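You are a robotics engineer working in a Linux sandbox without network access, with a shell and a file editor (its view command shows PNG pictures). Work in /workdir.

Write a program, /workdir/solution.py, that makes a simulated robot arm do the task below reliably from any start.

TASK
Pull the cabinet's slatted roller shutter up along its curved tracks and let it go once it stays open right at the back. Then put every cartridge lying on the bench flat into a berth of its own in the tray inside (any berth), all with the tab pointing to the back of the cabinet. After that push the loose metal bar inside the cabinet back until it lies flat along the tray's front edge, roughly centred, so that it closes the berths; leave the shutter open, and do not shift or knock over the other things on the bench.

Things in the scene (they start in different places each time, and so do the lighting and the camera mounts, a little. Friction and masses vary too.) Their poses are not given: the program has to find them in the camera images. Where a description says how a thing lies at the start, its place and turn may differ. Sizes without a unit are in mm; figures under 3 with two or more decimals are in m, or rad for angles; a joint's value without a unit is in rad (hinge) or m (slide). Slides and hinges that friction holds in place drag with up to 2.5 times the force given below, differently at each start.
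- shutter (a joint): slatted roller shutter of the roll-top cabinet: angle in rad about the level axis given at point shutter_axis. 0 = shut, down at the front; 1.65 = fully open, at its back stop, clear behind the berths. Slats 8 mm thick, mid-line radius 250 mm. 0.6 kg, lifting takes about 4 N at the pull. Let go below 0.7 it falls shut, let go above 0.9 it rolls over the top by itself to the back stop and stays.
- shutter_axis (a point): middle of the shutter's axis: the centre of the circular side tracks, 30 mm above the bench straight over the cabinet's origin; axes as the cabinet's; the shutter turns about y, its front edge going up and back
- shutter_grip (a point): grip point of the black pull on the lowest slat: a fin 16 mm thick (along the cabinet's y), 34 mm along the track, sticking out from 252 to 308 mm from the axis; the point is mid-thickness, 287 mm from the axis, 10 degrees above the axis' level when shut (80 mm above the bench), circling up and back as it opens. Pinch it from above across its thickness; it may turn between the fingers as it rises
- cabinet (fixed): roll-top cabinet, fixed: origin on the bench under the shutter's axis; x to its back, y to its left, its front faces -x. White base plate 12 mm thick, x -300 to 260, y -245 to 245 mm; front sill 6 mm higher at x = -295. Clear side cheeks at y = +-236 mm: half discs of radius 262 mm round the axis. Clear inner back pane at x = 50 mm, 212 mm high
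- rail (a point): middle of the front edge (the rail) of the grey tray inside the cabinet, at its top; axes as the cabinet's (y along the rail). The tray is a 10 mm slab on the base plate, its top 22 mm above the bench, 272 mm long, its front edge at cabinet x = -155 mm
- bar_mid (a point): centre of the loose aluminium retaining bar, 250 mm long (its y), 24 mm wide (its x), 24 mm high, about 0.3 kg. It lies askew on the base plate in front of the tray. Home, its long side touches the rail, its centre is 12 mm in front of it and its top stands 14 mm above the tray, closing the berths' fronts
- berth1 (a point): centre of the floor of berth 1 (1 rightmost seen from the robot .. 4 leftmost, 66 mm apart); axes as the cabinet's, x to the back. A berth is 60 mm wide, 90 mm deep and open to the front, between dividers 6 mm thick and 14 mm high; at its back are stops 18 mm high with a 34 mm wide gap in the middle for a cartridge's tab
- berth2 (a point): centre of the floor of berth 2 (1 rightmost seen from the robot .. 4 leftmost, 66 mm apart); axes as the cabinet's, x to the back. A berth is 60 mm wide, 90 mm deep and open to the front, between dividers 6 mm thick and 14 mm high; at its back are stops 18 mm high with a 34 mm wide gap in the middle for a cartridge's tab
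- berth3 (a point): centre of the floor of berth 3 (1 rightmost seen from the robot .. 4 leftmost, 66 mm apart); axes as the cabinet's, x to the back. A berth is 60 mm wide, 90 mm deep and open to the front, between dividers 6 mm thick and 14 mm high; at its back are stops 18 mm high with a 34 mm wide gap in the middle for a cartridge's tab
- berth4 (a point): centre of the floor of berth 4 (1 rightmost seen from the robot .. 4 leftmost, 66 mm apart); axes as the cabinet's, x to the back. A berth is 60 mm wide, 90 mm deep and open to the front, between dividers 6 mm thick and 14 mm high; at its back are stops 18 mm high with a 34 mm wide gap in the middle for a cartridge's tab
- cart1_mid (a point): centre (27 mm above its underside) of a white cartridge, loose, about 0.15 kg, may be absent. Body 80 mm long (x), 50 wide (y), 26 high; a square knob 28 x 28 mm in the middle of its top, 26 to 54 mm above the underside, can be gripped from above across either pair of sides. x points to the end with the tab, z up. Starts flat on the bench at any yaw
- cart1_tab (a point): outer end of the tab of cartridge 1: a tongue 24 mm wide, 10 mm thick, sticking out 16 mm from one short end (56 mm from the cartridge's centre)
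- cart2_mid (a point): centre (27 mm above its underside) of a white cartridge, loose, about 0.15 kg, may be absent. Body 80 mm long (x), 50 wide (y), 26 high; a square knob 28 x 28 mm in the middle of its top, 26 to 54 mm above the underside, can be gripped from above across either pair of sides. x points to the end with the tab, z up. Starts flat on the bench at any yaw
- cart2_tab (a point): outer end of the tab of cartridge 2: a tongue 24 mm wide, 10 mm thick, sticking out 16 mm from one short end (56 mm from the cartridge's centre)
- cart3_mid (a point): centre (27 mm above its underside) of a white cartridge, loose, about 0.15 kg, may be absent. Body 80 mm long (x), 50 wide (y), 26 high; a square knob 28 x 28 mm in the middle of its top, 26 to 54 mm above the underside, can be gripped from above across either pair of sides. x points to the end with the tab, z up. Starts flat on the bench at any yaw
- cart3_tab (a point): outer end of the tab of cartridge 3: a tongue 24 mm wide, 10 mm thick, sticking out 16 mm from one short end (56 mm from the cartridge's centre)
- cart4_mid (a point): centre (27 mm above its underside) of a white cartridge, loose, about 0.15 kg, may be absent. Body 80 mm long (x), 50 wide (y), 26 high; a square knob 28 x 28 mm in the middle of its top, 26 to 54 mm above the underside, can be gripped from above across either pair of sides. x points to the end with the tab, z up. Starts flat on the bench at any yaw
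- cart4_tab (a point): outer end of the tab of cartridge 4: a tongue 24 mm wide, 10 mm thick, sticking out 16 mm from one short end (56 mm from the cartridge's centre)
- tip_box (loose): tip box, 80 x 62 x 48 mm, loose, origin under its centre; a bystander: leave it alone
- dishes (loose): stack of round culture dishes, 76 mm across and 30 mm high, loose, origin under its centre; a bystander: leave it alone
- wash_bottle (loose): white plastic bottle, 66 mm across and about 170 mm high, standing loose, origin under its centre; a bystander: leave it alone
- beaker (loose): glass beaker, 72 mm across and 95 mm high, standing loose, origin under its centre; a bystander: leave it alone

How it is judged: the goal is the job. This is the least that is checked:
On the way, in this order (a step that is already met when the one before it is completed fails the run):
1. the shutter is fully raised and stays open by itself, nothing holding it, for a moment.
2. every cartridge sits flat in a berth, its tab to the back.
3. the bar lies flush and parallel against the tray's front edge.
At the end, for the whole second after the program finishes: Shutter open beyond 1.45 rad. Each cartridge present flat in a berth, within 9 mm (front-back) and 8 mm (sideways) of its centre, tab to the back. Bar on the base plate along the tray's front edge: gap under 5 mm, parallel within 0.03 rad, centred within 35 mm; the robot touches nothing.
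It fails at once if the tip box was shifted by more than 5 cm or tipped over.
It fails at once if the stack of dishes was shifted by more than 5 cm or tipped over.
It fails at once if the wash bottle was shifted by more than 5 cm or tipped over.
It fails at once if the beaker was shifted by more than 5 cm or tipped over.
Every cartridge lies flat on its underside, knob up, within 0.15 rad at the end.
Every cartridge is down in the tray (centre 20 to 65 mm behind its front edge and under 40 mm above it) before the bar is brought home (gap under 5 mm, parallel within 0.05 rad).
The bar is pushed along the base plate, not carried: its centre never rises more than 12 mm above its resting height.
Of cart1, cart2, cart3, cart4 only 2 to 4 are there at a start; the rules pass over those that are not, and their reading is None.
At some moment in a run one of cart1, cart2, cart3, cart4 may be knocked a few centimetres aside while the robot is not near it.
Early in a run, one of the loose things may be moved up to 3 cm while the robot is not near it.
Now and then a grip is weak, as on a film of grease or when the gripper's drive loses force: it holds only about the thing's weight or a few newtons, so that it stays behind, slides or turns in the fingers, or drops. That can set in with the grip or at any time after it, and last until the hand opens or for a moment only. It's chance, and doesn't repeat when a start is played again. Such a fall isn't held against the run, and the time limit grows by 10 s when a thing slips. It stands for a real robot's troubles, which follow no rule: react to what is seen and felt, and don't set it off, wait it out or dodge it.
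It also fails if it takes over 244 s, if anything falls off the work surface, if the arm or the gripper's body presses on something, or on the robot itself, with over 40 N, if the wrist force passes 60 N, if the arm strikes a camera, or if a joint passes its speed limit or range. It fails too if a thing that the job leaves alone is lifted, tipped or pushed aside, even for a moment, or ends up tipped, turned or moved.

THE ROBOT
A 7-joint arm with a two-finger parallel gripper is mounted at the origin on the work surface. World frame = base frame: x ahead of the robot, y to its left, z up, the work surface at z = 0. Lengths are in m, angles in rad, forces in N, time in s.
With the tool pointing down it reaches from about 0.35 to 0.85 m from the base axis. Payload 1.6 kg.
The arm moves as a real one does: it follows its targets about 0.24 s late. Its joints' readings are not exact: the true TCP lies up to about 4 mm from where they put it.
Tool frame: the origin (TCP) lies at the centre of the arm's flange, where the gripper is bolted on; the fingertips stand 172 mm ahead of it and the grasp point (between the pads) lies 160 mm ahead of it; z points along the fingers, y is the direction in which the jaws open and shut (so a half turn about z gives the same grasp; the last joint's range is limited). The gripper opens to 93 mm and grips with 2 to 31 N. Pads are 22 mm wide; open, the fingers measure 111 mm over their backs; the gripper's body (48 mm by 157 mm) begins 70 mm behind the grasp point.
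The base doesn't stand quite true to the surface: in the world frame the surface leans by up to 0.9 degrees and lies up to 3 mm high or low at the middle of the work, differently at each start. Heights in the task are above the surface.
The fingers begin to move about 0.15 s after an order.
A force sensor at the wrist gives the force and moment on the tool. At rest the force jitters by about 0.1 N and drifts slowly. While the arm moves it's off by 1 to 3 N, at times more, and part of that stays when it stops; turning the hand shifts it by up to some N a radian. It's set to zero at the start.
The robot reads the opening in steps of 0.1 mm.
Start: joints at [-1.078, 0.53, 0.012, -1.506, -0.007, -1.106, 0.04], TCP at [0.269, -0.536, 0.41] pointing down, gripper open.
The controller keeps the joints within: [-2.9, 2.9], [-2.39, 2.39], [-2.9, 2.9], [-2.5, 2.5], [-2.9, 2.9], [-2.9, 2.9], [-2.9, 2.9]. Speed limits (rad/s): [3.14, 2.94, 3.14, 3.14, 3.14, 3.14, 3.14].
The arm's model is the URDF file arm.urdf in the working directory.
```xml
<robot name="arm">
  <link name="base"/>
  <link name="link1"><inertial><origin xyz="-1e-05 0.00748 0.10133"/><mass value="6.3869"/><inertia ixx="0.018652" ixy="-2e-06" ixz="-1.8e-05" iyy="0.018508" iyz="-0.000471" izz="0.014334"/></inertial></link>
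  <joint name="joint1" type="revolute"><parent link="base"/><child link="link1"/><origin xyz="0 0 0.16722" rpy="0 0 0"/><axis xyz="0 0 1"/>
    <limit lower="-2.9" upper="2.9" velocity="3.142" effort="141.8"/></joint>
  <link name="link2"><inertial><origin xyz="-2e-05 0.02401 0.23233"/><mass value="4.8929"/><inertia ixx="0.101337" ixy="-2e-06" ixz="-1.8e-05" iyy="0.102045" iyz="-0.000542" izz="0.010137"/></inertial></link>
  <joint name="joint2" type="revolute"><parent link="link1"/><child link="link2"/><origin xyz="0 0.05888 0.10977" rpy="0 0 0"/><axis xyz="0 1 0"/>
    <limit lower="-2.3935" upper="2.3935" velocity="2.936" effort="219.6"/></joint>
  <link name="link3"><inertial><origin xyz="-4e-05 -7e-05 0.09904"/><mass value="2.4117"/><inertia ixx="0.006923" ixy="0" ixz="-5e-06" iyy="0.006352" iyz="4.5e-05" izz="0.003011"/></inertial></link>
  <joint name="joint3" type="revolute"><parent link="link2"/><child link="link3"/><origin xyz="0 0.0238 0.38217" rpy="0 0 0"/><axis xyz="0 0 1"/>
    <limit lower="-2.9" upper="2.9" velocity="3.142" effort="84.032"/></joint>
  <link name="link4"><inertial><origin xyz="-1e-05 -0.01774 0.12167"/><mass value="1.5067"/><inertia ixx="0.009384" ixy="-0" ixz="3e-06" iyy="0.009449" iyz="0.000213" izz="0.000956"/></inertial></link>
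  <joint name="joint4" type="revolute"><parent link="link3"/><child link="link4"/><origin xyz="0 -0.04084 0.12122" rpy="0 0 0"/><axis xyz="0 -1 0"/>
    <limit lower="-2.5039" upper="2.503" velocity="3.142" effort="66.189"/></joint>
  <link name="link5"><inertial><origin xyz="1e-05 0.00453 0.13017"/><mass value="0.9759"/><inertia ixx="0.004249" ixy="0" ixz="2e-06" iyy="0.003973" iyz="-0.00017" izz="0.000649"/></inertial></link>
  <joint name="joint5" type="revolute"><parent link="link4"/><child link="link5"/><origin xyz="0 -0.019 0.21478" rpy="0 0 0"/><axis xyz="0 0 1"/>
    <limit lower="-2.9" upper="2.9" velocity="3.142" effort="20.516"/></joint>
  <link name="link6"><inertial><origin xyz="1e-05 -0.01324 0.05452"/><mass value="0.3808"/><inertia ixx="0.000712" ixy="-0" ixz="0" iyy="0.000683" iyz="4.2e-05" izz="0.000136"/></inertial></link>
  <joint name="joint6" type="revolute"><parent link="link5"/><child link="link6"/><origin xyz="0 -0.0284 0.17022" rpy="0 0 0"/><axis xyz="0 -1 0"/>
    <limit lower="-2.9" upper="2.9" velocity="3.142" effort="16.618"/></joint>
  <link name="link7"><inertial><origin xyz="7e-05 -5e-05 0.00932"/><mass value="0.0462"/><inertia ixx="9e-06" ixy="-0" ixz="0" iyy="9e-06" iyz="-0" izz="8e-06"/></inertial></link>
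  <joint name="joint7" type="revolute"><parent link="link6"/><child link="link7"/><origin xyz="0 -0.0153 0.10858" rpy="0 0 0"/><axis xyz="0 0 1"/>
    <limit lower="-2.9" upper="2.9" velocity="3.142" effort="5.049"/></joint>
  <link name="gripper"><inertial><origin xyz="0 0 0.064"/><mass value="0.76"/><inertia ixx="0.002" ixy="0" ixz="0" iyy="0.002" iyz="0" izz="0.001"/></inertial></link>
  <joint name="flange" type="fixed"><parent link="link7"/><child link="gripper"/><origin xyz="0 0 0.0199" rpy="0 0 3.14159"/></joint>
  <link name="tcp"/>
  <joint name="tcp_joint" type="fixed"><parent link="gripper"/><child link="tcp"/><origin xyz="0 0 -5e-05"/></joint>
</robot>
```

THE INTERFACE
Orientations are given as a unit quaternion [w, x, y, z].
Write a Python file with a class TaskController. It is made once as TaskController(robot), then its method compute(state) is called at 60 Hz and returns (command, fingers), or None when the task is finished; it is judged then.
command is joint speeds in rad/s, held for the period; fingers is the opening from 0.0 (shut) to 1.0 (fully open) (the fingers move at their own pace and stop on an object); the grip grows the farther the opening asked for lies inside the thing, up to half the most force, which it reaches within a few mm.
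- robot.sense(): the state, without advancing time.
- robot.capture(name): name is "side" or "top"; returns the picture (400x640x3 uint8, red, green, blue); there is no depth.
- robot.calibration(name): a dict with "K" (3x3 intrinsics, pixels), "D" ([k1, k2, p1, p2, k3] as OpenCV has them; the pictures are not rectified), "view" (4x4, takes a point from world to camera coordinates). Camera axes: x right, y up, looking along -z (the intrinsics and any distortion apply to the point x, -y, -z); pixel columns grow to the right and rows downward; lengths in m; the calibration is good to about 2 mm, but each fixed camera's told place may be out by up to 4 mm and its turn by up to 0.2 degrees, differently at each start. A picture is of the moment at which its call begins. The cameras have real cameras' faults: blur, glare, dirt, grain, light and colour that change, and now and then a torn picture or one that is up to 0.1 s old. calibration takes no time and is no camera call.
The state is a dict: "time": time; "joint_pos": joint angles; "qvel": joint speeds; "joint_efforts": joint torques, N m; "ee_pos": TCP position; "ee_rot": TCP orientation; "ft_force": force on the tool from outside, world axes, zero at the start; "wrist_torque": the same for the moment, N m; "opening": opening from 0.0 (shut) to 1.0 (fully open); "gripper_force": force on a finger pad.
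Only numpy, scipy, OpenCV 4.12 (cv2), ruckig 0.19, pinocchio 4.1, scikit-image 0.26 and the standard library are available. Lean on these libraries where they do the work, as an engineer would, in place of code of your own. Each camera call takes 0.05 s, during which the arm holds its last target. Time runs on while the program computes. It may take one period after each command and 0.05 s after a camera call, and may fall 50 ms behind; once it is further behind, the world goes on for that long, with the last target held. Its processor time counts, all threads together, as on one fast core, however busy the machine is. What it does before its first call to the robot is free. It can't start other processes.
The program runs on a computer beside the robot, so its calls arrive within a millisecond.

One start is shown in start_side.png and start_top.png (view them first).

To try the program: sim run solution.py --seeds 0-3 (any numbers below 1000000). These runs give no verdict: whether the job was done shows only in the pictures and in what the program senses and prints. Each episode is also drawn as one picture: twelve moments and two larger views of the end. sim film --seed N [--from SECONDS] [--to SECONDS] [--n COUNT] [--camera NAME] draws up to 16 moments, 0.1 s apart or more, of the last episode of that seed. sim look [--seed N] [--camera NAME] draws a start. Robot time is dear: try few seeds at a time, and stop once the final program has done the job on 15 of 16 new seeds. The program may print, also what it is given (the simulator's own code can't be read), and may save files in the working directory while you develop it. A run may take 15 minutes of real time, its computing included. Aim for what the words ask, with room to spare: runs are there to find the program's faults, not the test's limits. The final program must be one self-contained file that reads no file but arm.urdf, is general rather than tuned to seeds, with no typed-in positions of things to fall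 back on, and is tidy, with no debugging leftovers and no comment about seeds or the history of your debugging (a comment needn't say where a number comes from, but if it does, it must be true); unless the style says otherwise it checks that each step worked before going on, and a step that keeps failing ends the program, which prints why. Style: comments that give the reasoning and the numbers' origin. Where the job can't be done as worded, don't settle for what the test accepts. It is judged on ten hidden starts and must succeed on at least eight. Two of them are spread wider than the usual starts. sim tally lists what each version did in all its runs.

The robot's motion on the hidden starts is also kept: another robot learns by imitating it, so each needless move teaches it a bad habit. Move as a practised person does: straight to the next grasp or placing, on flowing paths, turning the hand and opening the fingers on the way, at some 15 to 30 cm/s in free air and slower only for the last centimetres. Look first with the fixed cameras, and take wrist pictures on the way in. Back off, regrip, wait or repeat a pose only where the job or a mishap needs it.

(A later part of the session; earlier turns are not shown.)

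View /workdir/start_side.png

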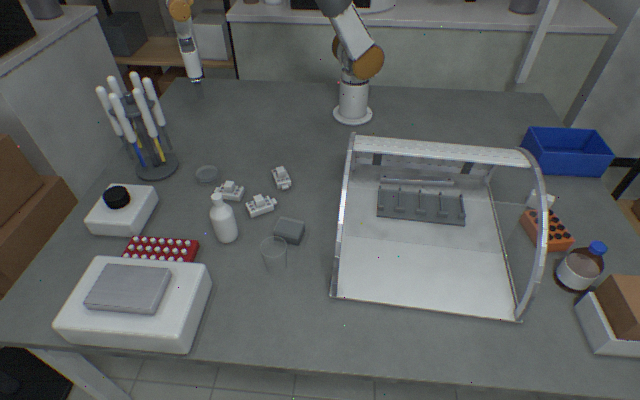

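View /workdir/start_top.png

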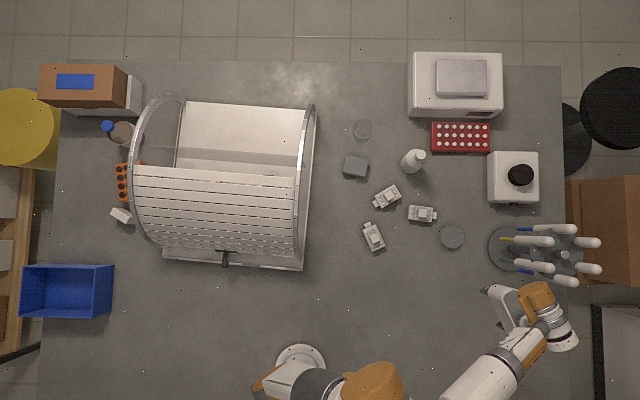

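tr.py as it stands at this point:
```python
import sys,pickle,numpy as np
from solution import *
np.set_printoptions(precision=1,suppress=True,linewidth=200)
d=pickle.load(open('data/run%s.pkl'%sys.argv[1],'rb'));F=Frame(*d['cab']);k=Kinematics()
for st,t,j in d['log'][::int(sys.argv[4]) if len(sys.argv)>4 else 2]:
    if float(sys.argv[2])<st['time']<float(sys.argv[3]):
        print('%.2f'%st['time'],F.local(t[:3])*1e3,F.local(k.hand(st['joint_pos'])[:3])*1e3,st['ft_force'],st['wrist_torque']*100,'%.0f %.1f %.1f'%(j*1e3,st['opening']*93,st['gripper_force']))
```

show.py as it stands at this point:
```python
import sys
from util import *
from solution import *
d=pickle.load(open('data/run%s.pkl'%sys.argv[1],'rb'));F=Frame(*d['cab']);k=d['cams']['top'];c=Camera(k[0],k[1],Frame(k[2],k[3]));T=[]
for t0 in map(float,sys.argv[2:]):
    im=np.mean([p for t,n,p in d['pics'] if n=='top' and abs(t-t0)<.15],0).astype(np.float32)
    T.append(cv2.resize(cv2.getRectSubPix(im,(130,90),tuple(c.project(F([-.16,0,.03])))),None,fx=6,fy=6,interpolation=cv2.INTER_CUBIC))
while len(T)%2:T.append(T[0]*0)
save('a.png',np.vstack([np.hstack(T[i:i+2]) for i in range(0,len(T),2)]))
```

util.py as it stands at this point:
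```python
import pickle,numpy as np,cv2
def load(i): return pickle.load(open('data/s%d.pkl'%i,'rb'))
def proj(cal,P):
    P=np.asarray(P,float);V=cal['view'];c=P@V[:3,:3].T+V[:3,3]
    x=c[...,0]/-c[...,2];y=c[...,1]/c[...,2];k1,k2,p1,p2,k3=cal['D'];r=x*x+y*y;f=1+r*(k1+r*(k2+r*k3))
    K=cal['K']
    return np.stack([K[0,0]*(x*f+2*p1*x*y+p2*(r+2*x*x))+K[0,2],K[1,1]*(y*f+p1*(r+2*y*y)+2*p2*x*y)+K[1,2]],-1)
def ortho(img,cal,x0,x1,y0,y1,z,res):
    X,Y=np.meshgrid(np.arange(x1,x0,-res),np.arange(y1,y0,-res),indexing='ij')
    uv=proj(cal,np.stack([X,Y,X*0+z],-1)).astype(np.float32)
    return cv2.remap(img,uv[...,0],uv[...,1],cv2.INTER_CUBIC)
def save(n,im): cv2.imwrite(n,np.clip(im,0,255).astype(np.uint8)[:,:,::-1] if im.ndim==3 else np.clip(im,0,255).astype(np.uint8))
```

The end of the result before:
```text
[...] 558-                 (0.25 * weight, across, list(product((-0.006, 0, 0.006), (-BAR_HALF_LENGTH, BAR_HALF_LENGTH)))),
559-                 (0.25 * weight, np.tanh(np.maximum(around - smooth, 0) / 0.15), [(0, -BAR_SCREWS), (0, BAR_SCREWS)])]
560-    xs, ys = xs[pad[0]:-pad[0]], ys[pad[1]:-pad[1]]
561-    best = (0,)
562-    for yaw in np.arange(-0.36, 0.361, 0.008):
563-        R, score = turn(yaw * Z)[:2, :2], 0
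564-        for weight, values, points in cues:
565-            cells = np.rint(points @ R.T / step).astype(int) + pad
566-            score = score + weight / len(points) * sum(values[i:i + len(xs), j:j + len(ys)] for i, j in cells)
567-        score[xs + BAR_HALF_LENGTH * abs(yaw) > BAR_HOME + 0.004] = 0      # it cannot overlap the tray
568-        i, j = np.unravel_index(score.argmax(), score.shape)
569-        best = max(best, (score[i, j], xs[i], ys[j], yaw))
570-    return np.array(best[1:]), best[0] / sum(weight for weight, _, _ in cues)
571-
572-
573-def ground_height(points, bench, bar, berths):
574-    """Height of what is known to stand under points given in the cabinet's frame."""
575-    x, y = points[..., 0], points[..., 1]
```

```bash
cd /workdir && cp data/run200[57].pkl keep/; sed -n 195,400p solution.py; python3 tr.py 2005 2.8 7 8; python3 show.py 2005 10 33.4 57.5 77.3; cat grab.py t_cab.py
```

```bash
cd /workdir && python3 show.py 2005 17.7 33.4 57.5 77.3
```

View /workdir/a.png

```text
def pull_point(angle, radius=PULL_RADIUS):
    """Point of the pull's mid-line, in the cabinet's frame, at a given opening of the shutter."""
    return np.array([-radius * np.cos(PULL_SHUT + angle), 0, AXIS_HEIGHT + radius * np.sin(PULL_SHUT + angle)])


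def tray_edges(eye):
    """Outline of the dark tray on the white plate, from an eye behind it (in the cabinet's frame). An edge
    whose wall faces the eye shows at the wall's foot, the others at its top."""
    parts = [edge([TRAY_BACK, -0.125, PLATE_TOP], [TRAY_BACK, 0.125, PLATE_TOP], X, 16)]
    # The bright top of the back pane crosses the view, and would be taken for the rail when close to it.
    pane_at = PANE_X - (eye[0] - PANE_X) * (PANE_TOP - TRAY_TOP) / (eye[2] - PANE_TOP)
    if abs(pane_at - RAIL_X) > 0.018:
        parts += [edge([RAIL_X, y - 0.018, TRAY_TOP], [RAIL_X, y + 0.018, TRAY_TOP], -X, 4) for y in BERTH_Y]
    for side in (-1, 1):
        faces_eye = side * eye[1] > TRAY_HALF
        y, z = (TRAY_HALF, PLATE_TOP) if faces_eye else (TRAY_HALF - 0.001, TRAY_TOP + DIVIDER_HEIGHT)
        parts.append(edge([-0.145, side * y, z], [-0.075, side * y, z], side * Y, 10))
    return np.concatenate(parts)


def shut_cabinet_edges(name, eye):
    """The edges that a camera sees while the shutter is down."""
    z = PLATE_TOP
    parts = [edge([PLATE_BACK, -0.2, z], [PLATE_BACK, 0.2, z], -X, 20)]
    if name == "side":
        parts += [edge([-0.19, PLATE_HALF, z], [0.2, PLATE_HALF, z], -Y, 16), tray_edges(eye)]
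    else:
        parts += [edge([0.07, PLATE_HALF, z], [0.21, PLATE_HALF, z], -Y, 12),
                  edge([-0.29, -PLATE_HALF, z], [0.2, -PLATE_HALF, z], Y, 20)]
        for side in (-1, 1):
            parts.append(edge([PLATE_FRONT, side * 0.05, SILL_TOP], [PLATE_FRONT, side * 0.23, SILL_TOP], X, 10))
            corner = [0, side * PULL_THICK / 2, -0.017 if side * eye[1] > 0 else 0.017]
            parts.append(edge(pull_point(0, 0.27) + corner, pull_point(0, 0.3) + corner, side * Y, 6))
    return np.concatenate(parts)


def foot_edges(name):
    """The part of the foot's rim that the arm leaves in view at the start."""
    span = 1.1 if name == "top" else 1.8
    out = np.array([turn(a * Z) @ X for a in np.linspace(-span, span, 24)])
    return np.stack([FOOT_RADIUS * out + FOOT_TOP * Z, np.cross(Z, out), -out], 1)


def fit_edges(scene, start, spread, reaches):
    """Robust Gauss-Newton fit of edge models. `scene(parameters)` lists (image, camera, frame, edges);
    `spread` is each parameter's prior deviation from `start`. The edges are sought anew for each of
    the shrinking `reaches`. Returns the parameters and the share of edge points that agree."""
    start, spread = np.asarray(start, float), np.asarray(spread, float)
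    u = np.zeros(len(start))
    for reach in reaches:
        found, normal, weight = map(np.concatenate,
                                    zip(*[find_edges(*view, reach) for view in scene(start + u * spread)]))

        def misses(v):
            at = np.concatenate([cam.project(frame(e[:, 0])) for _, cam, frame, e in scene(start + v * spread)])
            return np.sum((at - found) * normal, 1)

        miss = misses(u)
        J = np.stack([(misses(u + 1e-3 * d) - miss) / 1e-3 for d in np.eye(len(u))], 1)
        for _ in range(4):
            w = weight / (1 + (miss / 0.5) ** 2) / 0.7 ** 2     # Cauchy weights; 0.7 px for each point
            step = -np.linalg.solve(J.T @ (w[:, None] * J) + np.eye(len(u)), J.T @ (w * miss) + u)
            u, miss = u + step, miss + J @ step
    return start + u * spread, np.mean((np.abs(miss) < 1) & (weight > 0.1))


def survey_cabinet(images, cameras):
    """Find the shut cabinet. Returns its frame, whose xy plane is the bench, and corrected cameras."""
    # Search all places within reach, with the front turned roughly to the robot.
    step = 0.006
    xs, ys, yaws = np.arange(0.1, 1.15, step), np.arange(-0.6, 0.75, step), np.arange(-0.48, 0.49, 0.03)
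    votes = sum(edge_votes(plan_view(images[n], cam, WORLD, xs, ys, PLATE_TOP), step,
                           shut_cabinet_edges(n, cam.frame.p), yaws) for n, cam in cameras.items())
    k, i, j = np.unravel_index(votes.argmax(), votes.shape)
    rough = WORLD.child(xs[i], ys[j], yaws[k])
    edges = {n: (shut_cabinet_edges(n, rough.local(cam.frame.p)), foot_edges(n)) for n, cam in cameras.items()}

    # The told camera poses are out by as much as a berth's clearance. Adjust them together with the
    # cabinet: both must see the same cabinet, and the robot's foot at the origin.
    def unpack(v):
        return (Frame(turn(v[3:6]) @ rough.R, rough.p + v[:3]),
                {n: cam.nudged(d) for (n, cam), d in zip(cameras.items(), v[6:].reshape(2, 6))})

    def scene(v):
        frame, cams = unpack(v)
        return [(images[n], cam, f, e) for n, cam in cams.items() for f, e in zip((frame, WORLD), edges[n])]

    # Priors: about half of each stated bound (3 mm, 0.9 degrees; 4 mm, 0.2 degrees).
    spread = [0.02, 0.02, 0.0025, 0.008, 0.008, 0.05] + 2 * (3 * [0.002] + 3 * [0.0018])
    fitted, agreement = fit_edges(scene, np.zeros(18), spread, (3, 2, 1.5))
    if agreement < 0.45:
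        raise Failure(f"the cabinet was not found (only {agreement:.0%} of its outline fits)")
    return unpack(fitted)


# Corners of each face of the cartridge's boxes: [box, axis, low or high, corner].
FACES = np.array([[[box[np.roll([[end, 0, 0], [end, 0, 1], [end, 1, 1], [end, 1, 0]], axis, 1), [0, 1, 2]]
                    for end in (0, 1)] for axis in range(3)] for box in (BODY, TAB, KNOB)])
CORNERS = FACES.reshape(-1, 3)
WELL_RIMS = np.concatenate([WELL_RADIUS * CIRCLE + [x, y, BODY[1, 2]] for x, y in WELLS])


def draw_cartridge(camera, frame, origin, size):
    """A cartridge as four layers: its faces across x, y and z, and its wells. How bright each layer is
    stays open, since the light is not known."""
    fine = 3        # subpixels to the pixel
    eye = frame.local(camera.frame.p)
    pixels = camera.project(frame(np.concatenate([CORNERS, WELL_RIMS])))
    faces, wells = np.split(np.rint(((pixels - origin + 0.5) * fine - 0.5) * 16).astype(np.int32), [len(CORNERS)])
    faces = faces.reshape(3, 3, 2, 4, 2)
    canvas = np.zeros((size[1] * fine, size[0] * fine, 4), np.uint8)
    # Tab and knob hide the body if the eye is beyond the face that they stand on.
    for box in np.argsort([0, eye[0] - TAB[0, 0], eye[2] - KNOB[0, 2]]):
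        for axis in range(3):
            low, high = FACES[box, axis, :, 0, axis]
            if not low < eye[axis] < high:
                colour = [255 * (axis == layer) for layer in range(4)]
                cv2.fillConvexPoly(canvas, faces[box, axis, int(eye[axis] > low)], colour, shift=4)
        if box == 0 and eye[2] > BODY[1, 2]:
            cv2.fillPoly(canvas, wells.reshape(len(WELLS), -1, 2), (0, 0, 255, 255), shift=4)
    layers = cv2.resize(canvas, tuple(size), interpolation=cv2.INTER_AREA).astype(np.float32) / 255
    return cv2.GaussianBlur(layers, (0, 0), 0.7)


def detail(image):
    """Take out what is broader than a few pixels: soft shadows and glare."""
    return image - cv2.GaussianBlur(image, (11, 11), 2.5)


def cut_out(image, origin, size):
    """Detail of a part of a picture, blurred as the drawings are."""
    part = cv2.getRectSubPix(image, tuple(size), tuple(origin + (size - 1) / 2))
    return detail(cv2.GaussianBlur(part, (0, 0), 0.7))


class Patch:
    """The pixels on and closely round a cartridge, for comparison with its drawing."""

    def __init__(self, image, camera, frame):
        self.camera = camera
        outline = camera.project(frame(CORNERS))
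        self.origin = np.floor(outline.min(0)).astype(int) - 5
        self.size = np.ceil(outline.max(0)).astype(int) + 6 - self.origin
        mask = np.zeros(self.size[::-1], np.uint8)
        cv2.fillConvexPoly(mask, cv2.convexHull(np.rint(outline - self.origin).astype(np.int32)), 1)
        self.mask = cv2.dilate(mask, cv2.getStructuringElement(cv2.MORPH_ELLIPSE, (7, 7))) > 0
        self.pixels = cut_out(image, self.origin, self.size)
        self.values = self.pixels[self.mask]

    def compare(self, frame):
        """Residual, scaled so that its square is the share left unexplained, and the layers' brightness."""
        A = detail(draw_cartridge(self.camera, frame, self.origin, self.size))[self.mask]
        gain = np.linalg.solve(A.T @ A + 0.1 * np.eye(4), A.T @ self.values)
        return (A @ gain - self.values) / (np.linalg.norm(self.values) + 1e-6), gain

    def likeness(self, frame):
        """Share of the patch that the drawing explains; none if its upper face would be dark."""
        residual, gain = self.compare(frame)
        return (1 - residual @ residual) * (gain[np.abs(frame.R[2]).argmax()] > 0.03)

    def outline_seen(self, frame):
        """How much of the drawing's outline shows as an edge, however faint."""
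        shape = draw_cartridge(self.camera, frame, self.origin, self.size)[..., :3].sum(2)
        nx, ny = np.gradient(shape)
        gx, gy = slopes(self.pixels, 0.3, 0.012)
        return np.abs(nx * gx + ny * gy).sum() / np.hypot(nx, ny).sum()


# Ways to move a cartridge in a fit, as (shift, turn about its middle); each is about a third of a pixel.
NUDGES = np.diag([0.001, 0.001, 0.001, 0.04, 0.04, 0.025])
SLIDE, SLIDE_AND_RISE, SLIDE_AND_TIP = NUDGES[[0, 1, 5]], NUDGES[[0, 1, 2, 5]], NUDGES[[0, 1, 3, 4, 5]]


def centred(R, middle):
    """Frame of a cartridge with its middle at a given point."""
    return Frame(R, middle - R @ MIDDLE)


def moved(frame, change):
    return centred(turn(change[3:]) @ frame.R, frame(MIDDLE) + change[:3])


def turned_over(frame):
    """The cartridge the other way up, with its body in the same place."""
    return Frame(frame.R @ turn(np.pi * X), frame(BODY[1, 2] * Z))


def likeness(view, frame):
    return Patch(*view, frame).likeness(frame)


def pattern(view, frame):
    """How mottled the broad face that lies uppermost is, as a share of its contrast with the ground."""
    z = BODY[1, 2] * (frame.R[2, 2] > 0)
    face = plan_view(*view, frame, np.arange(-0.033, 0.034, 0.002), np.arange(-0.018, 0.019, 0.002), z)
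    mottle = np.std(cv2.GaussianBlur(face, (0, 0), 1.0) - cv2.GaussianBlur(face, (0, 0), 5.0))
    return mottle / max(Patch(*view, frame).compare(frame)[1][2], 0.03)


def fit_cartridge(views, frame, nudges=SLIDE, rounds=4):
    """Move a cartridge until its drawing matches the (image, camera) views (Gauss-Newton)."""
    for _ in range(rounds):
        patches = [Patch(*view, frame) for view in views]

        def residual(f):
            return np.concatenate([p.compare(f)[0] for p in patches])
2.93 [-297.9  -80.4  142.4] [-310.9 -152.5  157.9] [0.9 0.9 0.9] [ 0.6 -0.8  1.3] 48 48.0 0.0
3.07 [-290.7  -42.3  133.1] [-303.6 -114.1  150.3] [-1.2  0.2  0.7] [ 0.4 -0.1  0.3] 48 48.0 0.0
3.20 [-285.   -12.8  123.8] [-296.2  -75.9  141.9] [-0.8 -0.8 -0.1] [ 1.2 -0.4  0.9] 48 48.0 0.0
3.33 [-282.6   -0.1  116. ] [-289.7  -40.6  132.6] [0.3 0.1 0.5] [ 3.6 -0.8 -0. ] 48 48.0 0.0
3.47 [-282.6    0.1  104. ] [-285.6  -15.7  123.4] [-0.6 -0.   0.2] [ 5.5 -0.8  0.6] 48 48.0 0.0
3.60 [-282.6    0.    86.4] [-283.4   -4.7  114.3] [-0.6 -0.7  0.3] [ 2.5  0.  -0.2] 48 48.0 0.0
3.73 [-282.6   -0.    79.8] [-281.5   -1.3  100.4] [ 0.6 -0.   0.9] [ 1.7 -1.   0.5] 48 48.0 0.0
3.87 [-282.6   -0.    79.8] [-282.7   -1.3   86.8] [-0.9  0.6 -0.4] [-0.3 -0.5  0. ] 48 48.0 0.0
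4.00 [-282.6   -0.    79.8] [-282.6   -0.8   81.7] [ 0.3 -0.1  0.1] [0.2 0.6 0.5] 0 48.0 0.0
4.13 [-282.6   -0.    79.8] [-282.3   -4.6   81.2] [  8.3 -29.5  -5.2] [-516.4 -160.7   41.3] 0 30.8 15.6
4.27 [-282.1   -0.    83. ] [-282.3  -11.7   81.1] [  7.2 -28.5   6.7] [-499.  -124.8   35.8] 0 16.9 15.6
4.40 [-278.2    0.   100.4] [-282.3  -11.7   81.3] [ 10.2 -28.5  -6.2] [-486.2 -185.1   39.1] 0 16.9 15.8
4.53 [-270.5   -0.   125.9] [-281.1  -11.7   87.8] [ 11.  -27.9  -7.2] [-462.1 -188.5   44.9] 0 16.9 15.9
4.67 [-260.5    0.   150.5] [-277.3  -11.8  105.6] [  8.2 -27.1  -7.9] [-451.5 -124.6   41.5] 0 16.9 15.8
4.80 [-248.2    0.   174.2] [-270.5  -11.8  128.6] [  3.5 -27.3  -7.5] [-435.2  -55.8   38.1] 0 16.9 15.5
4.93 [-233.7    0.   196.5] [-261.3  -11.7  152. ] [ -0.1 -24.7  -4.7] [-412.1   15.7   34. ] 0 16.9 15.5
5.07 [-217.3    0.   217.5] [-250.   -11.5  174.7] [ -4.7 -23.4  -1.5] [-392.5   89.9   30.7] 0 16.9 15.4
5.20 [-199.    -0.   236.8] [-236.5  -11.2  196.6] [ -8.2 -22.3   1.6] [-373.7  171.6   28. ] 0 16.8 15.3
5.33 [-179.    -0.   254.4] [-220.8  -10.8  217.4] [-12.5 -21.1   6.2] [-359.2  246.8   25.2] 0 16.8 15.2
5.47 [-157.4    0.   270. ] [-202.   -10.3  237.6] [-14.1 -19.5  11.1] [-343.7  277.8   23.7] 0 16.8 15.2
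5.60 [-134.5    0.   283.5] [-181.1   -9.6  256.1] [-14.2 -17.9  14. ] [-323.7  291.5   24.3] 0 16.8 15.2
5.73 [-110.4    0.   294.9] [-158.    -8.9  272.6] [-14.  -17.1  14.7] [-298.3  266.9   26.9] 0 16.8 15.3
5.87 [-85.4   0.  304. ] [-133.5   -8.1  286.9] [-11.7 -14.8  16.6] [-266.   225.2   30.1] 0 16.7 15.4
6.00 [-59.6   0.  310.7] [-108.    -7.2  298.9] [ -8.3 -12.1  14.8] [-229.4  180.9   34. ] 0 16.7 15.5
6.13 [-33.3   0.  315.1] [-81.8  -6.3 308.3] [-5.3 -9.7 13.7] [-190.2  136.    35.8] 0 16.7 15.6
6.27 [ -6.8  -0.  316.9] [-55.2  -5.3 315.1] [-3.7 -9.4 12.3] [-156.4   98.6   35.6] 0 16.6 15.6
6.40 [ 19.8   0.  316.3] [-28.4  -4.3 319.2] [-1.8 -6.9 10.7] [-122.6   64.3   34.8] 0 16.6 15.5
6.53 [ 46.    0.  313.3] [ -1.5  -3.3 320.9] [-0.5 -4.3  9.8] [-92.5  38.2  32.9] 0 16.6 15.5
6.67 [ 61.6   0.  310.3] [ 25.3  -2.2 320. ] [ 1.  -3.1 11.4] [-62.4  11.8  32. ] 0 16.6 15.4
6.80 [ 63.7   0.  309.8] [ 49.   -1.3 316.9] [ 4.6 -0.6 13.4] [-25.8 -38.3  28.9] 0 16.5 15.5
import numpy as np, pickle, time, os
class TaskController:
    def __init__(s, robot):
        s.r=robot
    def compute(s, st):
        d={'state':st}
        for n in ('top','side'):
            d[n+'_cal']=s.r.calibration(n); d[n]=[]
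        for i in range(4):
            for n in ('top','side'): d[n].append(s.r.capture(n))
        fn='data/g_%d.pkl'%(time.time_ns())
        pickle.dump(d,open(fn,'wb'))
        print(fn)
        return None
from util import *
import time
exec(open('src/a_head.py').read()+open('src/b_cab.py').read())
np.set_printoptions(precision=1,suppress=True,linewidth=200)
acc={};pl={'top':[],'side':[]}
for i in range(24):
    d=load(i);cams={n:Camera.from_calibration(d[n+'_cal']) for n in('top','side')}
    ims={n:develop(d[n][:3]) for n in cams}
    t=time.process_time();F,c2=survey_cabinet(ims,cams);t=time.process_time()-t
    ag=[]
    for n in cams:
        for k,f,e in(('cab',F,shut_cabinet_edges(n,F.local(c2[n].frame.p))),('foot',WORLD,foot_edges(n))):
            fo,no,w=find_edges(ims[n],c2[n],f,e,3);m=np.sum((fo-c2[n].project(f(e[:,0])))*no,1);acc.setdefault((n,k),[]).append(m);ag.append(100*np.mean(abs(m)<1))
        pl[n].append(plan_view(ims[n],c2[n],F,np.arange(.3,-.35,-.001),np.arange(.3,-.3,-.001),.012))
    print(i,F.p*1e3,pin.log3(F.R)*1e3,np.array(ag),'%.2f'%t,(c2['top'].project(F.p)-cams['top'].project(F.p))*3.4)
for k in acc: print(k,np.median(acc[k],0),'\n  sd',np.median(abs(acc[k]-np.median(acc[k],0)),0)*1.5)
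save('a.png',np.exp(np.hstack([np.mean(pl[n],0) for n in pl]))*1.2-20)
numpy/_core/fromnumeric.py:3860: RuntimeWarning: Mean of empty slice.
  return _methods._mean(a, axis=axis, dtype=dtype,
numpy/_core/_methods.py:144: RuntimeWarning: invalid value encountered in scalar divide
  ret = ret.dtype.type(ret / rcount)
Traceback (most recent call last):
  File "/workdir/show.py", line 7, in <module>
    T.append(cv2.resize(cv2.getRectSubPix(im,(130,90),tuple(c.project(F([-.16,0,.03])))),None,fx=6,fy=6,interpolation=cv2.INTER_CUBIC))
                        ~~~~~~~~~~~~~~~~~^^^^^^^^^^^^^^^^^^^^^^^^^^^^^^^^^^^^^^^^^^^^^^^
cv2.error: OpenCV(4.12.0) :-1: error: (-5:Bad argument) in function 'getRectSubPix'
> Overload resolution failed:
>  - image is not a numpy array, neither a scalar
>  - Expected Ptr<cv::UMat> for argument 'image'
```

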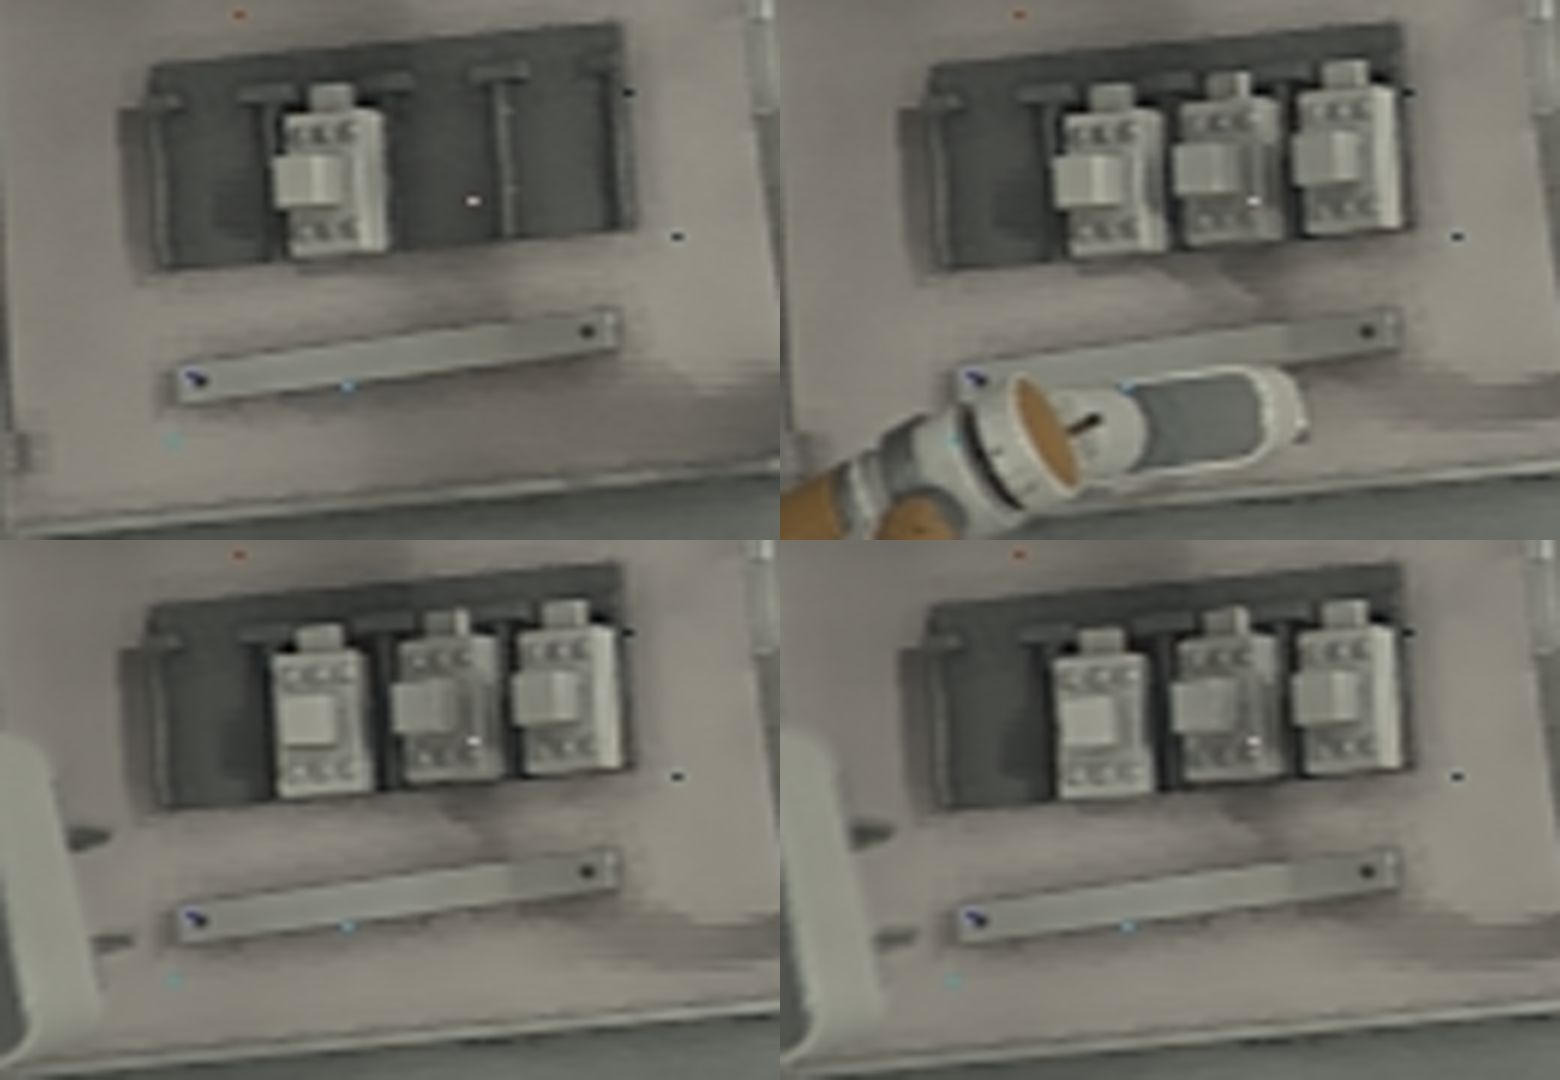

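```bash
cd /workdir && sim run grab.py --seeds 2005,100-159 > g.log; python3 - <<'P'
import re,os
for s,f in re.findall(r'seed (\d+): .*?(data/g_\d+.pkl)',open('g.log').read(),re.S): os.rename(f,'data/s%s.pkl'%s)
P
cat > t_cab2.py <<'P'
from util import *
import time,sys
src=open('src/a_head.py').read()+open('src/b_cab.py').read()
exec(src.replace('    return unpack(fitted)','    globals().update(AG=agreement,RO=rough,VO=votes,FI=fitted)\n    return unpack(fitted)'))
np.set_printoptions(precision=0,suppress=True,linewidth=200)
for i in [2005,*range(24),*range(100,160)]:
    d=load(i);cams={n:Camera.from_calibration(d[n+'_cal']) for n in('top','side')}
    ims={n:develop(d[n][:3]) for n in cams}
    t=time.process_time();F,c2=survey_cabinet(ims,cams);t=time.process_time()-t
    ag=[]
    for n in cams:
        for k,f,e in(('cab',F,shut_cabinet_edges(n,F.local(c2[n].frame.p))),('foot',WORLD,foot_edges(n))):
            fo,no,w=find_edges(ims[n],c2[n],f,e,1.5);m=np.sum((fo-c2[n].project(f(e[:,0])))*no,1);ag.append(100*np.mean((abs(m)<1)&(w>.1)))
    print(i,F.p*1e3,pin.log3(F.R)*1e3,np.array(ag),'ag %.2f vote %.2f t %.2f'%(AG,VO.max(),t),'rough',(RO.p-F.p)[:2]*1e3,'%.0f'%(1e3*(heading(RO)-heading(F))))
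P
python3 t_cab2.py | tee cab_old.txt
```

```text
2005 [675. 208.  -0.] [ 5. -3. 24.] [ 52. 100.  77. 100.] ag 0.73 vote 1.14 t 0.23 rough [-5.  2.] -24
0 [702. 124.   2.] [  5.   8. -78.] [100. 100. 100. 100.] ag 1.00 vote 1.44 t 0.22 rough [-2.  8.] -12
1 [662. 248.  -3.] [-2. 15. 72.] [100. 100.  93. 100.] ag 0.96 vote 1.67 t 0.19 rough [-4.  4.] -12
2 [627. 236.   3.] [ 10.   0. -65.] [100. 100. 100. 100.] ag 1.00 vote 1.50 t 0.21 rough [7. 4.] 5
3 [690. 199.   1.] [-3. -4. 14.] [ 94. 100.  90.  96.] ag 0.94 vote 1.69 t 0.16 rough [-2. -1.] -14
4 [683. 238.  -2.] [ -6.  12. -68.] [ 99. 100. 100. 100.] ag 1.00 vote 1.32 t 0.20 rough [-1.  2.] -21
5 [626. 233.   1.] [  7.   5. -33.] [100. 100. 100. 100.] ag 1.00 vote 1.70 t 0.21 rough [2. 7.] 3
6 [682. 205.   1.] [  1.  10. -21.] [100. 100.  97.  92.] ag 0.98 vote 1.44 t 0.19 rough [-6.  5.] -9
7 [611. 259.   3.] [  6.   4. -41.] [100. 100. 100. 100.] ag 1.00 vote 1.64 t 0.21 rough [-1. -1.] -19
8 [681. 270.  -1.] [-2.  7. 44.] [100. 100.  99. 100.] ag 0.99 vote 1.47 t 0.21 rough [-5.  0.] 16
9 [675. 247.  -4.] [-4. 10. 44.] [100. 100.  95. 100.] ag 0.97 vote 1.37 t 0.21 rough [1. 5.] -44
10 [621. 236.   1.] [  6.   6. -57.] [100. 100. 100. 100.] ag 1.00 vote 1.61 t 0.20 rough [-5.  4.] -33
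11 [596. 263.  -3.] [ -4.   3. -73.] [100. 100. 100. 100.] ag 1.00 vote 1.59 t 0.21 rough [-4. -5.] -17
12 [694. 147.  -0.] [ -2.  -0. -52.] [100. 100. 100. 100.] ag 1.00 vote 1.60 t 0.20 rough [-0. -3.] -8
13 [712. 239.   0.] [  2.  13. -37.] [100. 100.  98. 100.] ag 0.99 vote 1.28 t 0.21 rough [-6.  1.] -23
14 [701. 214.  -0.] [-7.  3. 59.] [ 98. 100. 100. 100.] ag 0.99 vote 1.65 t 0.21 rough [-1. -4.] 1
15 [685. 171.   1.] [  7.   7. -72.] [ 95. 100.  99. 100.] ag 0.97 vote 1.47 t 0.21 rough [-3. -3.] 12
16 [687. 110.  -0.] [ -4.   5. -27.] [ 99. 100.  99. 100.] ag 0.99 vote 1.40 t 0.21 rough [-5. -8.] -3
17 [634. 255.   2.] [  6.  -0. -18.] [100. 100.  99. 100.] ag 0.98 vote 1.68 t 0.20 rough [-0.  3.] -12
18 [644. 212.   1.] [  4.  -4. -65.] [ 99. 100. 100. 100.] ag 1.00 vote 1.33 t 0.20 rough [2. 4.] 5
19 [684. 191.   0.] [  3.   4. -67.] [100. 100. 100. 100.] ag 1.00 vote 1.53 t 0.19 rough [-2.  1.] 7
20 [646. 266.  -2.] [-8. -2.  4.] [100. 100. 100. 100.] ag 1.00 vote 1.61 t 0.19 rough [ 0. -2.] -4
21 [696. 163.  -1.] [ -5.  13. -68.] [ 94. 100. 100.  83.] ag 0.96 vote 1.43 t 0.20 rough [-2.  5.] 8
22 [655. 266.  -1.] [ 1.  9. 23.] [100. 100. 100. 100.] ag 1.00 vote 1.56 t 0.19 rough [-3.  4.] -23
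23 [597. 265.   0.] [ -4.  -0. -65.] [100. 100. 100. 100.] ag 1.00 vote 1.55 t 0.20 rough [ 1. -7.] 5
100 [659. 262.  -3.] [ -0.   9. -52.] [100. 100.  99. 100.] ag 1.00 vote 1.40 t 0.20 rough [-7.  2.] -8
101 [689. 112.  -1.] [-5. -6. 14.] [ 95. 100. 100. 100.] ag 0.98 vote 1.52 t 0.20 rough [-1. -4.] -14
102 [655. 213.   0.] [  4.   5. -32.] [ 99. 100. 100. 100.] ag 0.99 vote 1.59 t 0.19 rough [ 9. -3.] 2
103 [626. 270.  -0.] [ 0.  1. 61.] [100. 100.  96. 100.] ag 0.99 vote 1.60 t 0.19 rough [2. 6.] -1
104 [669. 174.  -1.] [  2.  11. -59.] [100. 100. 100. 100.] ag 1.00 vote 1.60 t 0.19 rough [ 1. -0.] -1
105 [637. 259.   1.] [-6. 15.  2.] [ 98. 100. 100. 100.] ag 0.99 vote 1.53 t 0.19 rough [9. 5.] -2
106 [671. 208.   1.] [ 4. -3. -5.] [100. 100. 100. 100.] ag 1.00 vote 1.62 t 0.19 rough [-1.  2.] -25
107 [682. 185.  -3.] [-4.  5. 36.] [100. 100.  92. 100.] ag 0.98 vote 1.51 t 0.21 rough [-6. -5.] -6
108 [668. 178.   4.] [  7.   1. -22.] [ 93. 100. 100. 100.] ag 0.97 vote 1.69 t 0.22 rough [-4.  2.] -8
109 [723. 142.  -1.] [-11.   0. -28.] [ 96. 100.  99. 100.] ag 0.99 vote 1.69 t 0.21 rough [ 1. -4.] -32
110 [664. 187.   1.] [0. 0. 1.] [100. 100.  91. 100.] ag 0.97 vote 1.64 t 0.20 rough [-6. -1.] -1
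111 [651. 232.  -2.] [-6.  8. -5.] [ 57. 100.  85. 100.] ag 0.76 vote 1.35 t 0.22 rough [-5. -4.] -25
112 [704. 136.  -1.] [ -3.   0. -78.] [ 99. 100. 100. 100.] ag 1.00 vote 1.39 t 0.19 rough [2. 2.] -42
113 [677. 166.   2.] [ 4.  7. 17.] [ 93. 100. 100. 100.] ag 0.97 vote 1.35 t 0.20 rough [-1. -4.] -17
114 [674. 163.  -1.] [-3.  2. 33.] [ 92. 100.  93. 100.] ag 0.94 vote 1.48 t 0.21 rough [-4. -1.] -33
115 [651. 257.  -3.] [-4. 12. 50.] [100. 100. 100. 100.] ag 1.00 vote 1.37 t 0.18 rough [ 1. -5.] -20
116 [654. 247.   1.] [-3. -0. 72.] [100. 100.  94. 100.] ag 0.97 vote 1.68 t 0.19 rough [-8.  5.] -12
117 [704. 163.   2.] [  7.  10. -23.] [ 96. 100.  91. 100.] ag 0.95 vote 1.53 t 0.19 rough [-4. -1.] -7
118 [679. 245.   1.] [  7.   1. -46.] [100. 100. 100. 100.] ag 1.00 vote 1.48 t 0.19 rough [-3.  1.] -14
119 [663. 244.   0.] [  1.   2. -55.] [100. 100. 100. 100.] ag 1.00 vote 1.68 t 0.19 rough [-5.  8.] -5
120 [669. 237.  -6.] [-11.  10.  23.] [ 96. 100.  99. 100.] ag 0.98 vote 1.65 t 0.20 rough [ 1. -3.] -23
121 [665. 216.   1.] [ 6.  7. 11.] [ 99. 100. 100. 100.] ag 0.99 vote 1.63 t 0.22 rough [-1. -6.] -41
122 [661. 185.  -1.] [ -5.   7. -49.] [ 96. 100. 100. 100.] ag 0.98 vote 1.80 t 0.21 rough [-3.  1.] -11
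123 [712. 152.   2.] [  3.  15. -49.] [ 94. 100.  95. 100.] ag 0.97 vote 1.54 t 0.22 rough [-0. -2.] -11
124 [676. 205.  -1.] [-1. 12. 37.] [100. 100. 100. 100.] ag 1.00 vote 1.29 t 0.21 rough [6. 5.] -37
125 [694. 170.   1.] [  4.  -2. -50.] [100. 100. 100. 100.] ag 1.00 vote 1.75 t 0.21 rough [-6.  4.] -10
126 [653. 228.  -2.] [-8.  8. 77.] [100. 100. 100. 100.] ag 1.00 vote 1.65 t 0.21 rough [-1. -0.] -17
127 [669. 232.   1.] [-0.  4. 67.] [ 95. 100. 100. 100.] ag 0.98 vote 1.47 t 0.20 rough [-5.  2.] -7
128 [687. 252.  -1.] [  1.   7. -15.] [100. 100.  91. 100.] ag 0.97 vote 1.57 t 0.19 rough [-5. -0.] -15
129 [652. 248.   3.] [ 2. -6. 66.] [100. 100.  98. 100.] ag 0.99 vote 1.57 t 0.17 rough [-6. -2.] -6
130 [656. 219.   1.] [  3.   4. -14.] [100. 100.  92. 100.] ag 0.92 vote 1.24 t 0.19 rough [-10.   3.] -46
131 [647. 247.  -3.] [ -1.   6. -58.] [100. 100. 100. 100.] ag 1.00 vote 1.47 t 0.22 rough [-1. -1.] -2
132 [699. 138.   2.] [ 1.  1. 61.] [100. 100. 100. 100.] ag 1.00 vote 1.51 t 0.20 rough [-5.  6.] -1
133 [682. 236.  -3.] [-5.  4. 11.] [100. 100. 100. 100.] ag 1.00 vote 1.43 t 0.20 rough [-6.  4.] -11
134 [710. 171.  -2.] [ 4. 15. 45.] [100. 100. 100. 100.] ag 1.00 vote 1.57 t 0.21 rough [-4. -3.] -15
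135 [663. 235.  -5.] [-10.   5.  78.] [100. 100.  93. 100.] ag 0.97 vote 1.82 t 0.22 rough [-5.  5.] -18
136 [677. 202.   0.] [  3.   7. -20.] [100. 100.  99. 100.] ag 1.00 vote 1.61 t 0.23 rough [-1.  8.] -10
137 [676. 222.  -1.] [-6.  6. 19.] [ 94. 100. 100. 100.] ag 0.98 vote 1.76 t 0.23 rough [-6.  0.] 11
138 [654. 216.  -3.] [-5.  9. 69.] [ 92. 100.  92. 100.] ag 0.94 vote 1.52 t 0.20 rough [-2.  0.] -9
139 [690. 225.   1.] [  1.  16. -68.] [ 99. 100. 100. 100.] ag 1.00 vote 1.57 t 0.22 rough [-2. -3.] 8
140 [670. 255.  -3.] [ -8.  11. -42.] [100. 100. 100. 100.] ag 1.00 vote 1.72 t 0.20 rough [0. 3.] -18
141 [643. 265.   0.] [  4.   6. -51.] [ 99. 100.  96. 100.] ag 1.00 vote 1.68 t 0.21 rough [-3. -1.] -9
142 [665. 253.   1.] [11.  8. 76.] [100. 100.  91. 100.] ag 0.96 vote 1.53 t 0.23 rough [-7. 11.] -16
143 [694. 236.   3.] [ 8.  3. 25.] [100. 100. 100. 100.] ag 1.00 vote 1.68 t 0.21 rough [-0. -2.] -25
144 [656. 230.   2.] [  5.   3. -65.] [100. 100. 100. 100.] ag 1.00 vote 1.59 t 0.22 rough [-10.   4.] -25
145 [672. 193.  -3.] [ -7.   2. -47.] [100. 100.  99. 100.] ag 1.00 vote 1.67 t 0.21 rough [-2. -1.] -13
146 [715. 104.  -1.] [ -6.  10. -30.] [ 87. 100.  94. 100.] ag 0.90 vote 1.46 t 0.22 rough [-3. -2.] -30
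147 [657. 224.   1.] [ 1. -1. 10.] [100. 100.  97. 100.] ag 0.99 vote 1.55 t 0.20 rough [-5. -2.] -10
148 [718. 135.   2.] [ 8. 12. 28.] [ 92. 100.  85. 100.] ag 0.92 vote 1.43 t 0.20 rough [-0. -3.] 2
149 [673. 203.   1.] [ 6.  8. 38.] [100. 100.  99. 100.] ag 1.00 vote 1.36 t 0.19 rough [-3.  1.] -8
150 [641. 215.  -4.] [-14.   3. -30.] [100. 100. 100. 100.] ag 1.00 vote 1.40 t 0.21 rough [-1.  1.] -30
151 [653. 227.  -2.] [-9. -6. 32.] [100. 100.  90. 100.] ag 0.97 vote 1.64 t 0.20 rough [-1.  1.] -32
152 [692. 195.  -2.] [-2. 12.  7.] [ 93. 100. 100. 100.] ag 0.97 vote 1.69 t 0.20 rough [-4.  3.] -7
153 [696. 134.  -3.] [-1.  8. 55.] [ 92. 100. 100. 100.] ag 0.97 vote 1.61 t 0.19 rough [4. 4.] -25
154 [670. 197.  -2.] [  1.   9. -50.] [100. 100.  99. 100.] ag 1.00 vote 1.55 t 0.19 rough [-6. -5.] -10
155 [631. 261.   2.] [ 8. 14. 24.] [100. 100. 100. 100.] ag 1.00 vote 1.59 t 0.19 rough [-3.  3.] 6
156 [683. 113.  -2.] [ -5.   4. -84.] [ 75. 100.  93. 100.] ag 0.85 vote 1.32 t 0.19 rough [-1. -5.] -36
157 [646. 260.   0.] [ -5.  -6. -48.] [100. 100.  99. 100.] ag 1.00 vote 1.61 t 0.19 rough [-6.  4.] -12
158 [657. 211.  -2.] [-9. 11. 15.] [100. 100. 100. 100.] ag 1.00 vote 1.71 t 0.20 rough [-5. -1.] -15
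159 [668. 257.  -2.] [ -8.   8. -33.] [100. 100. 100. 100.] ag 1.00 vote 1.68 t 0.19 rough [-4.  1.] -27
```

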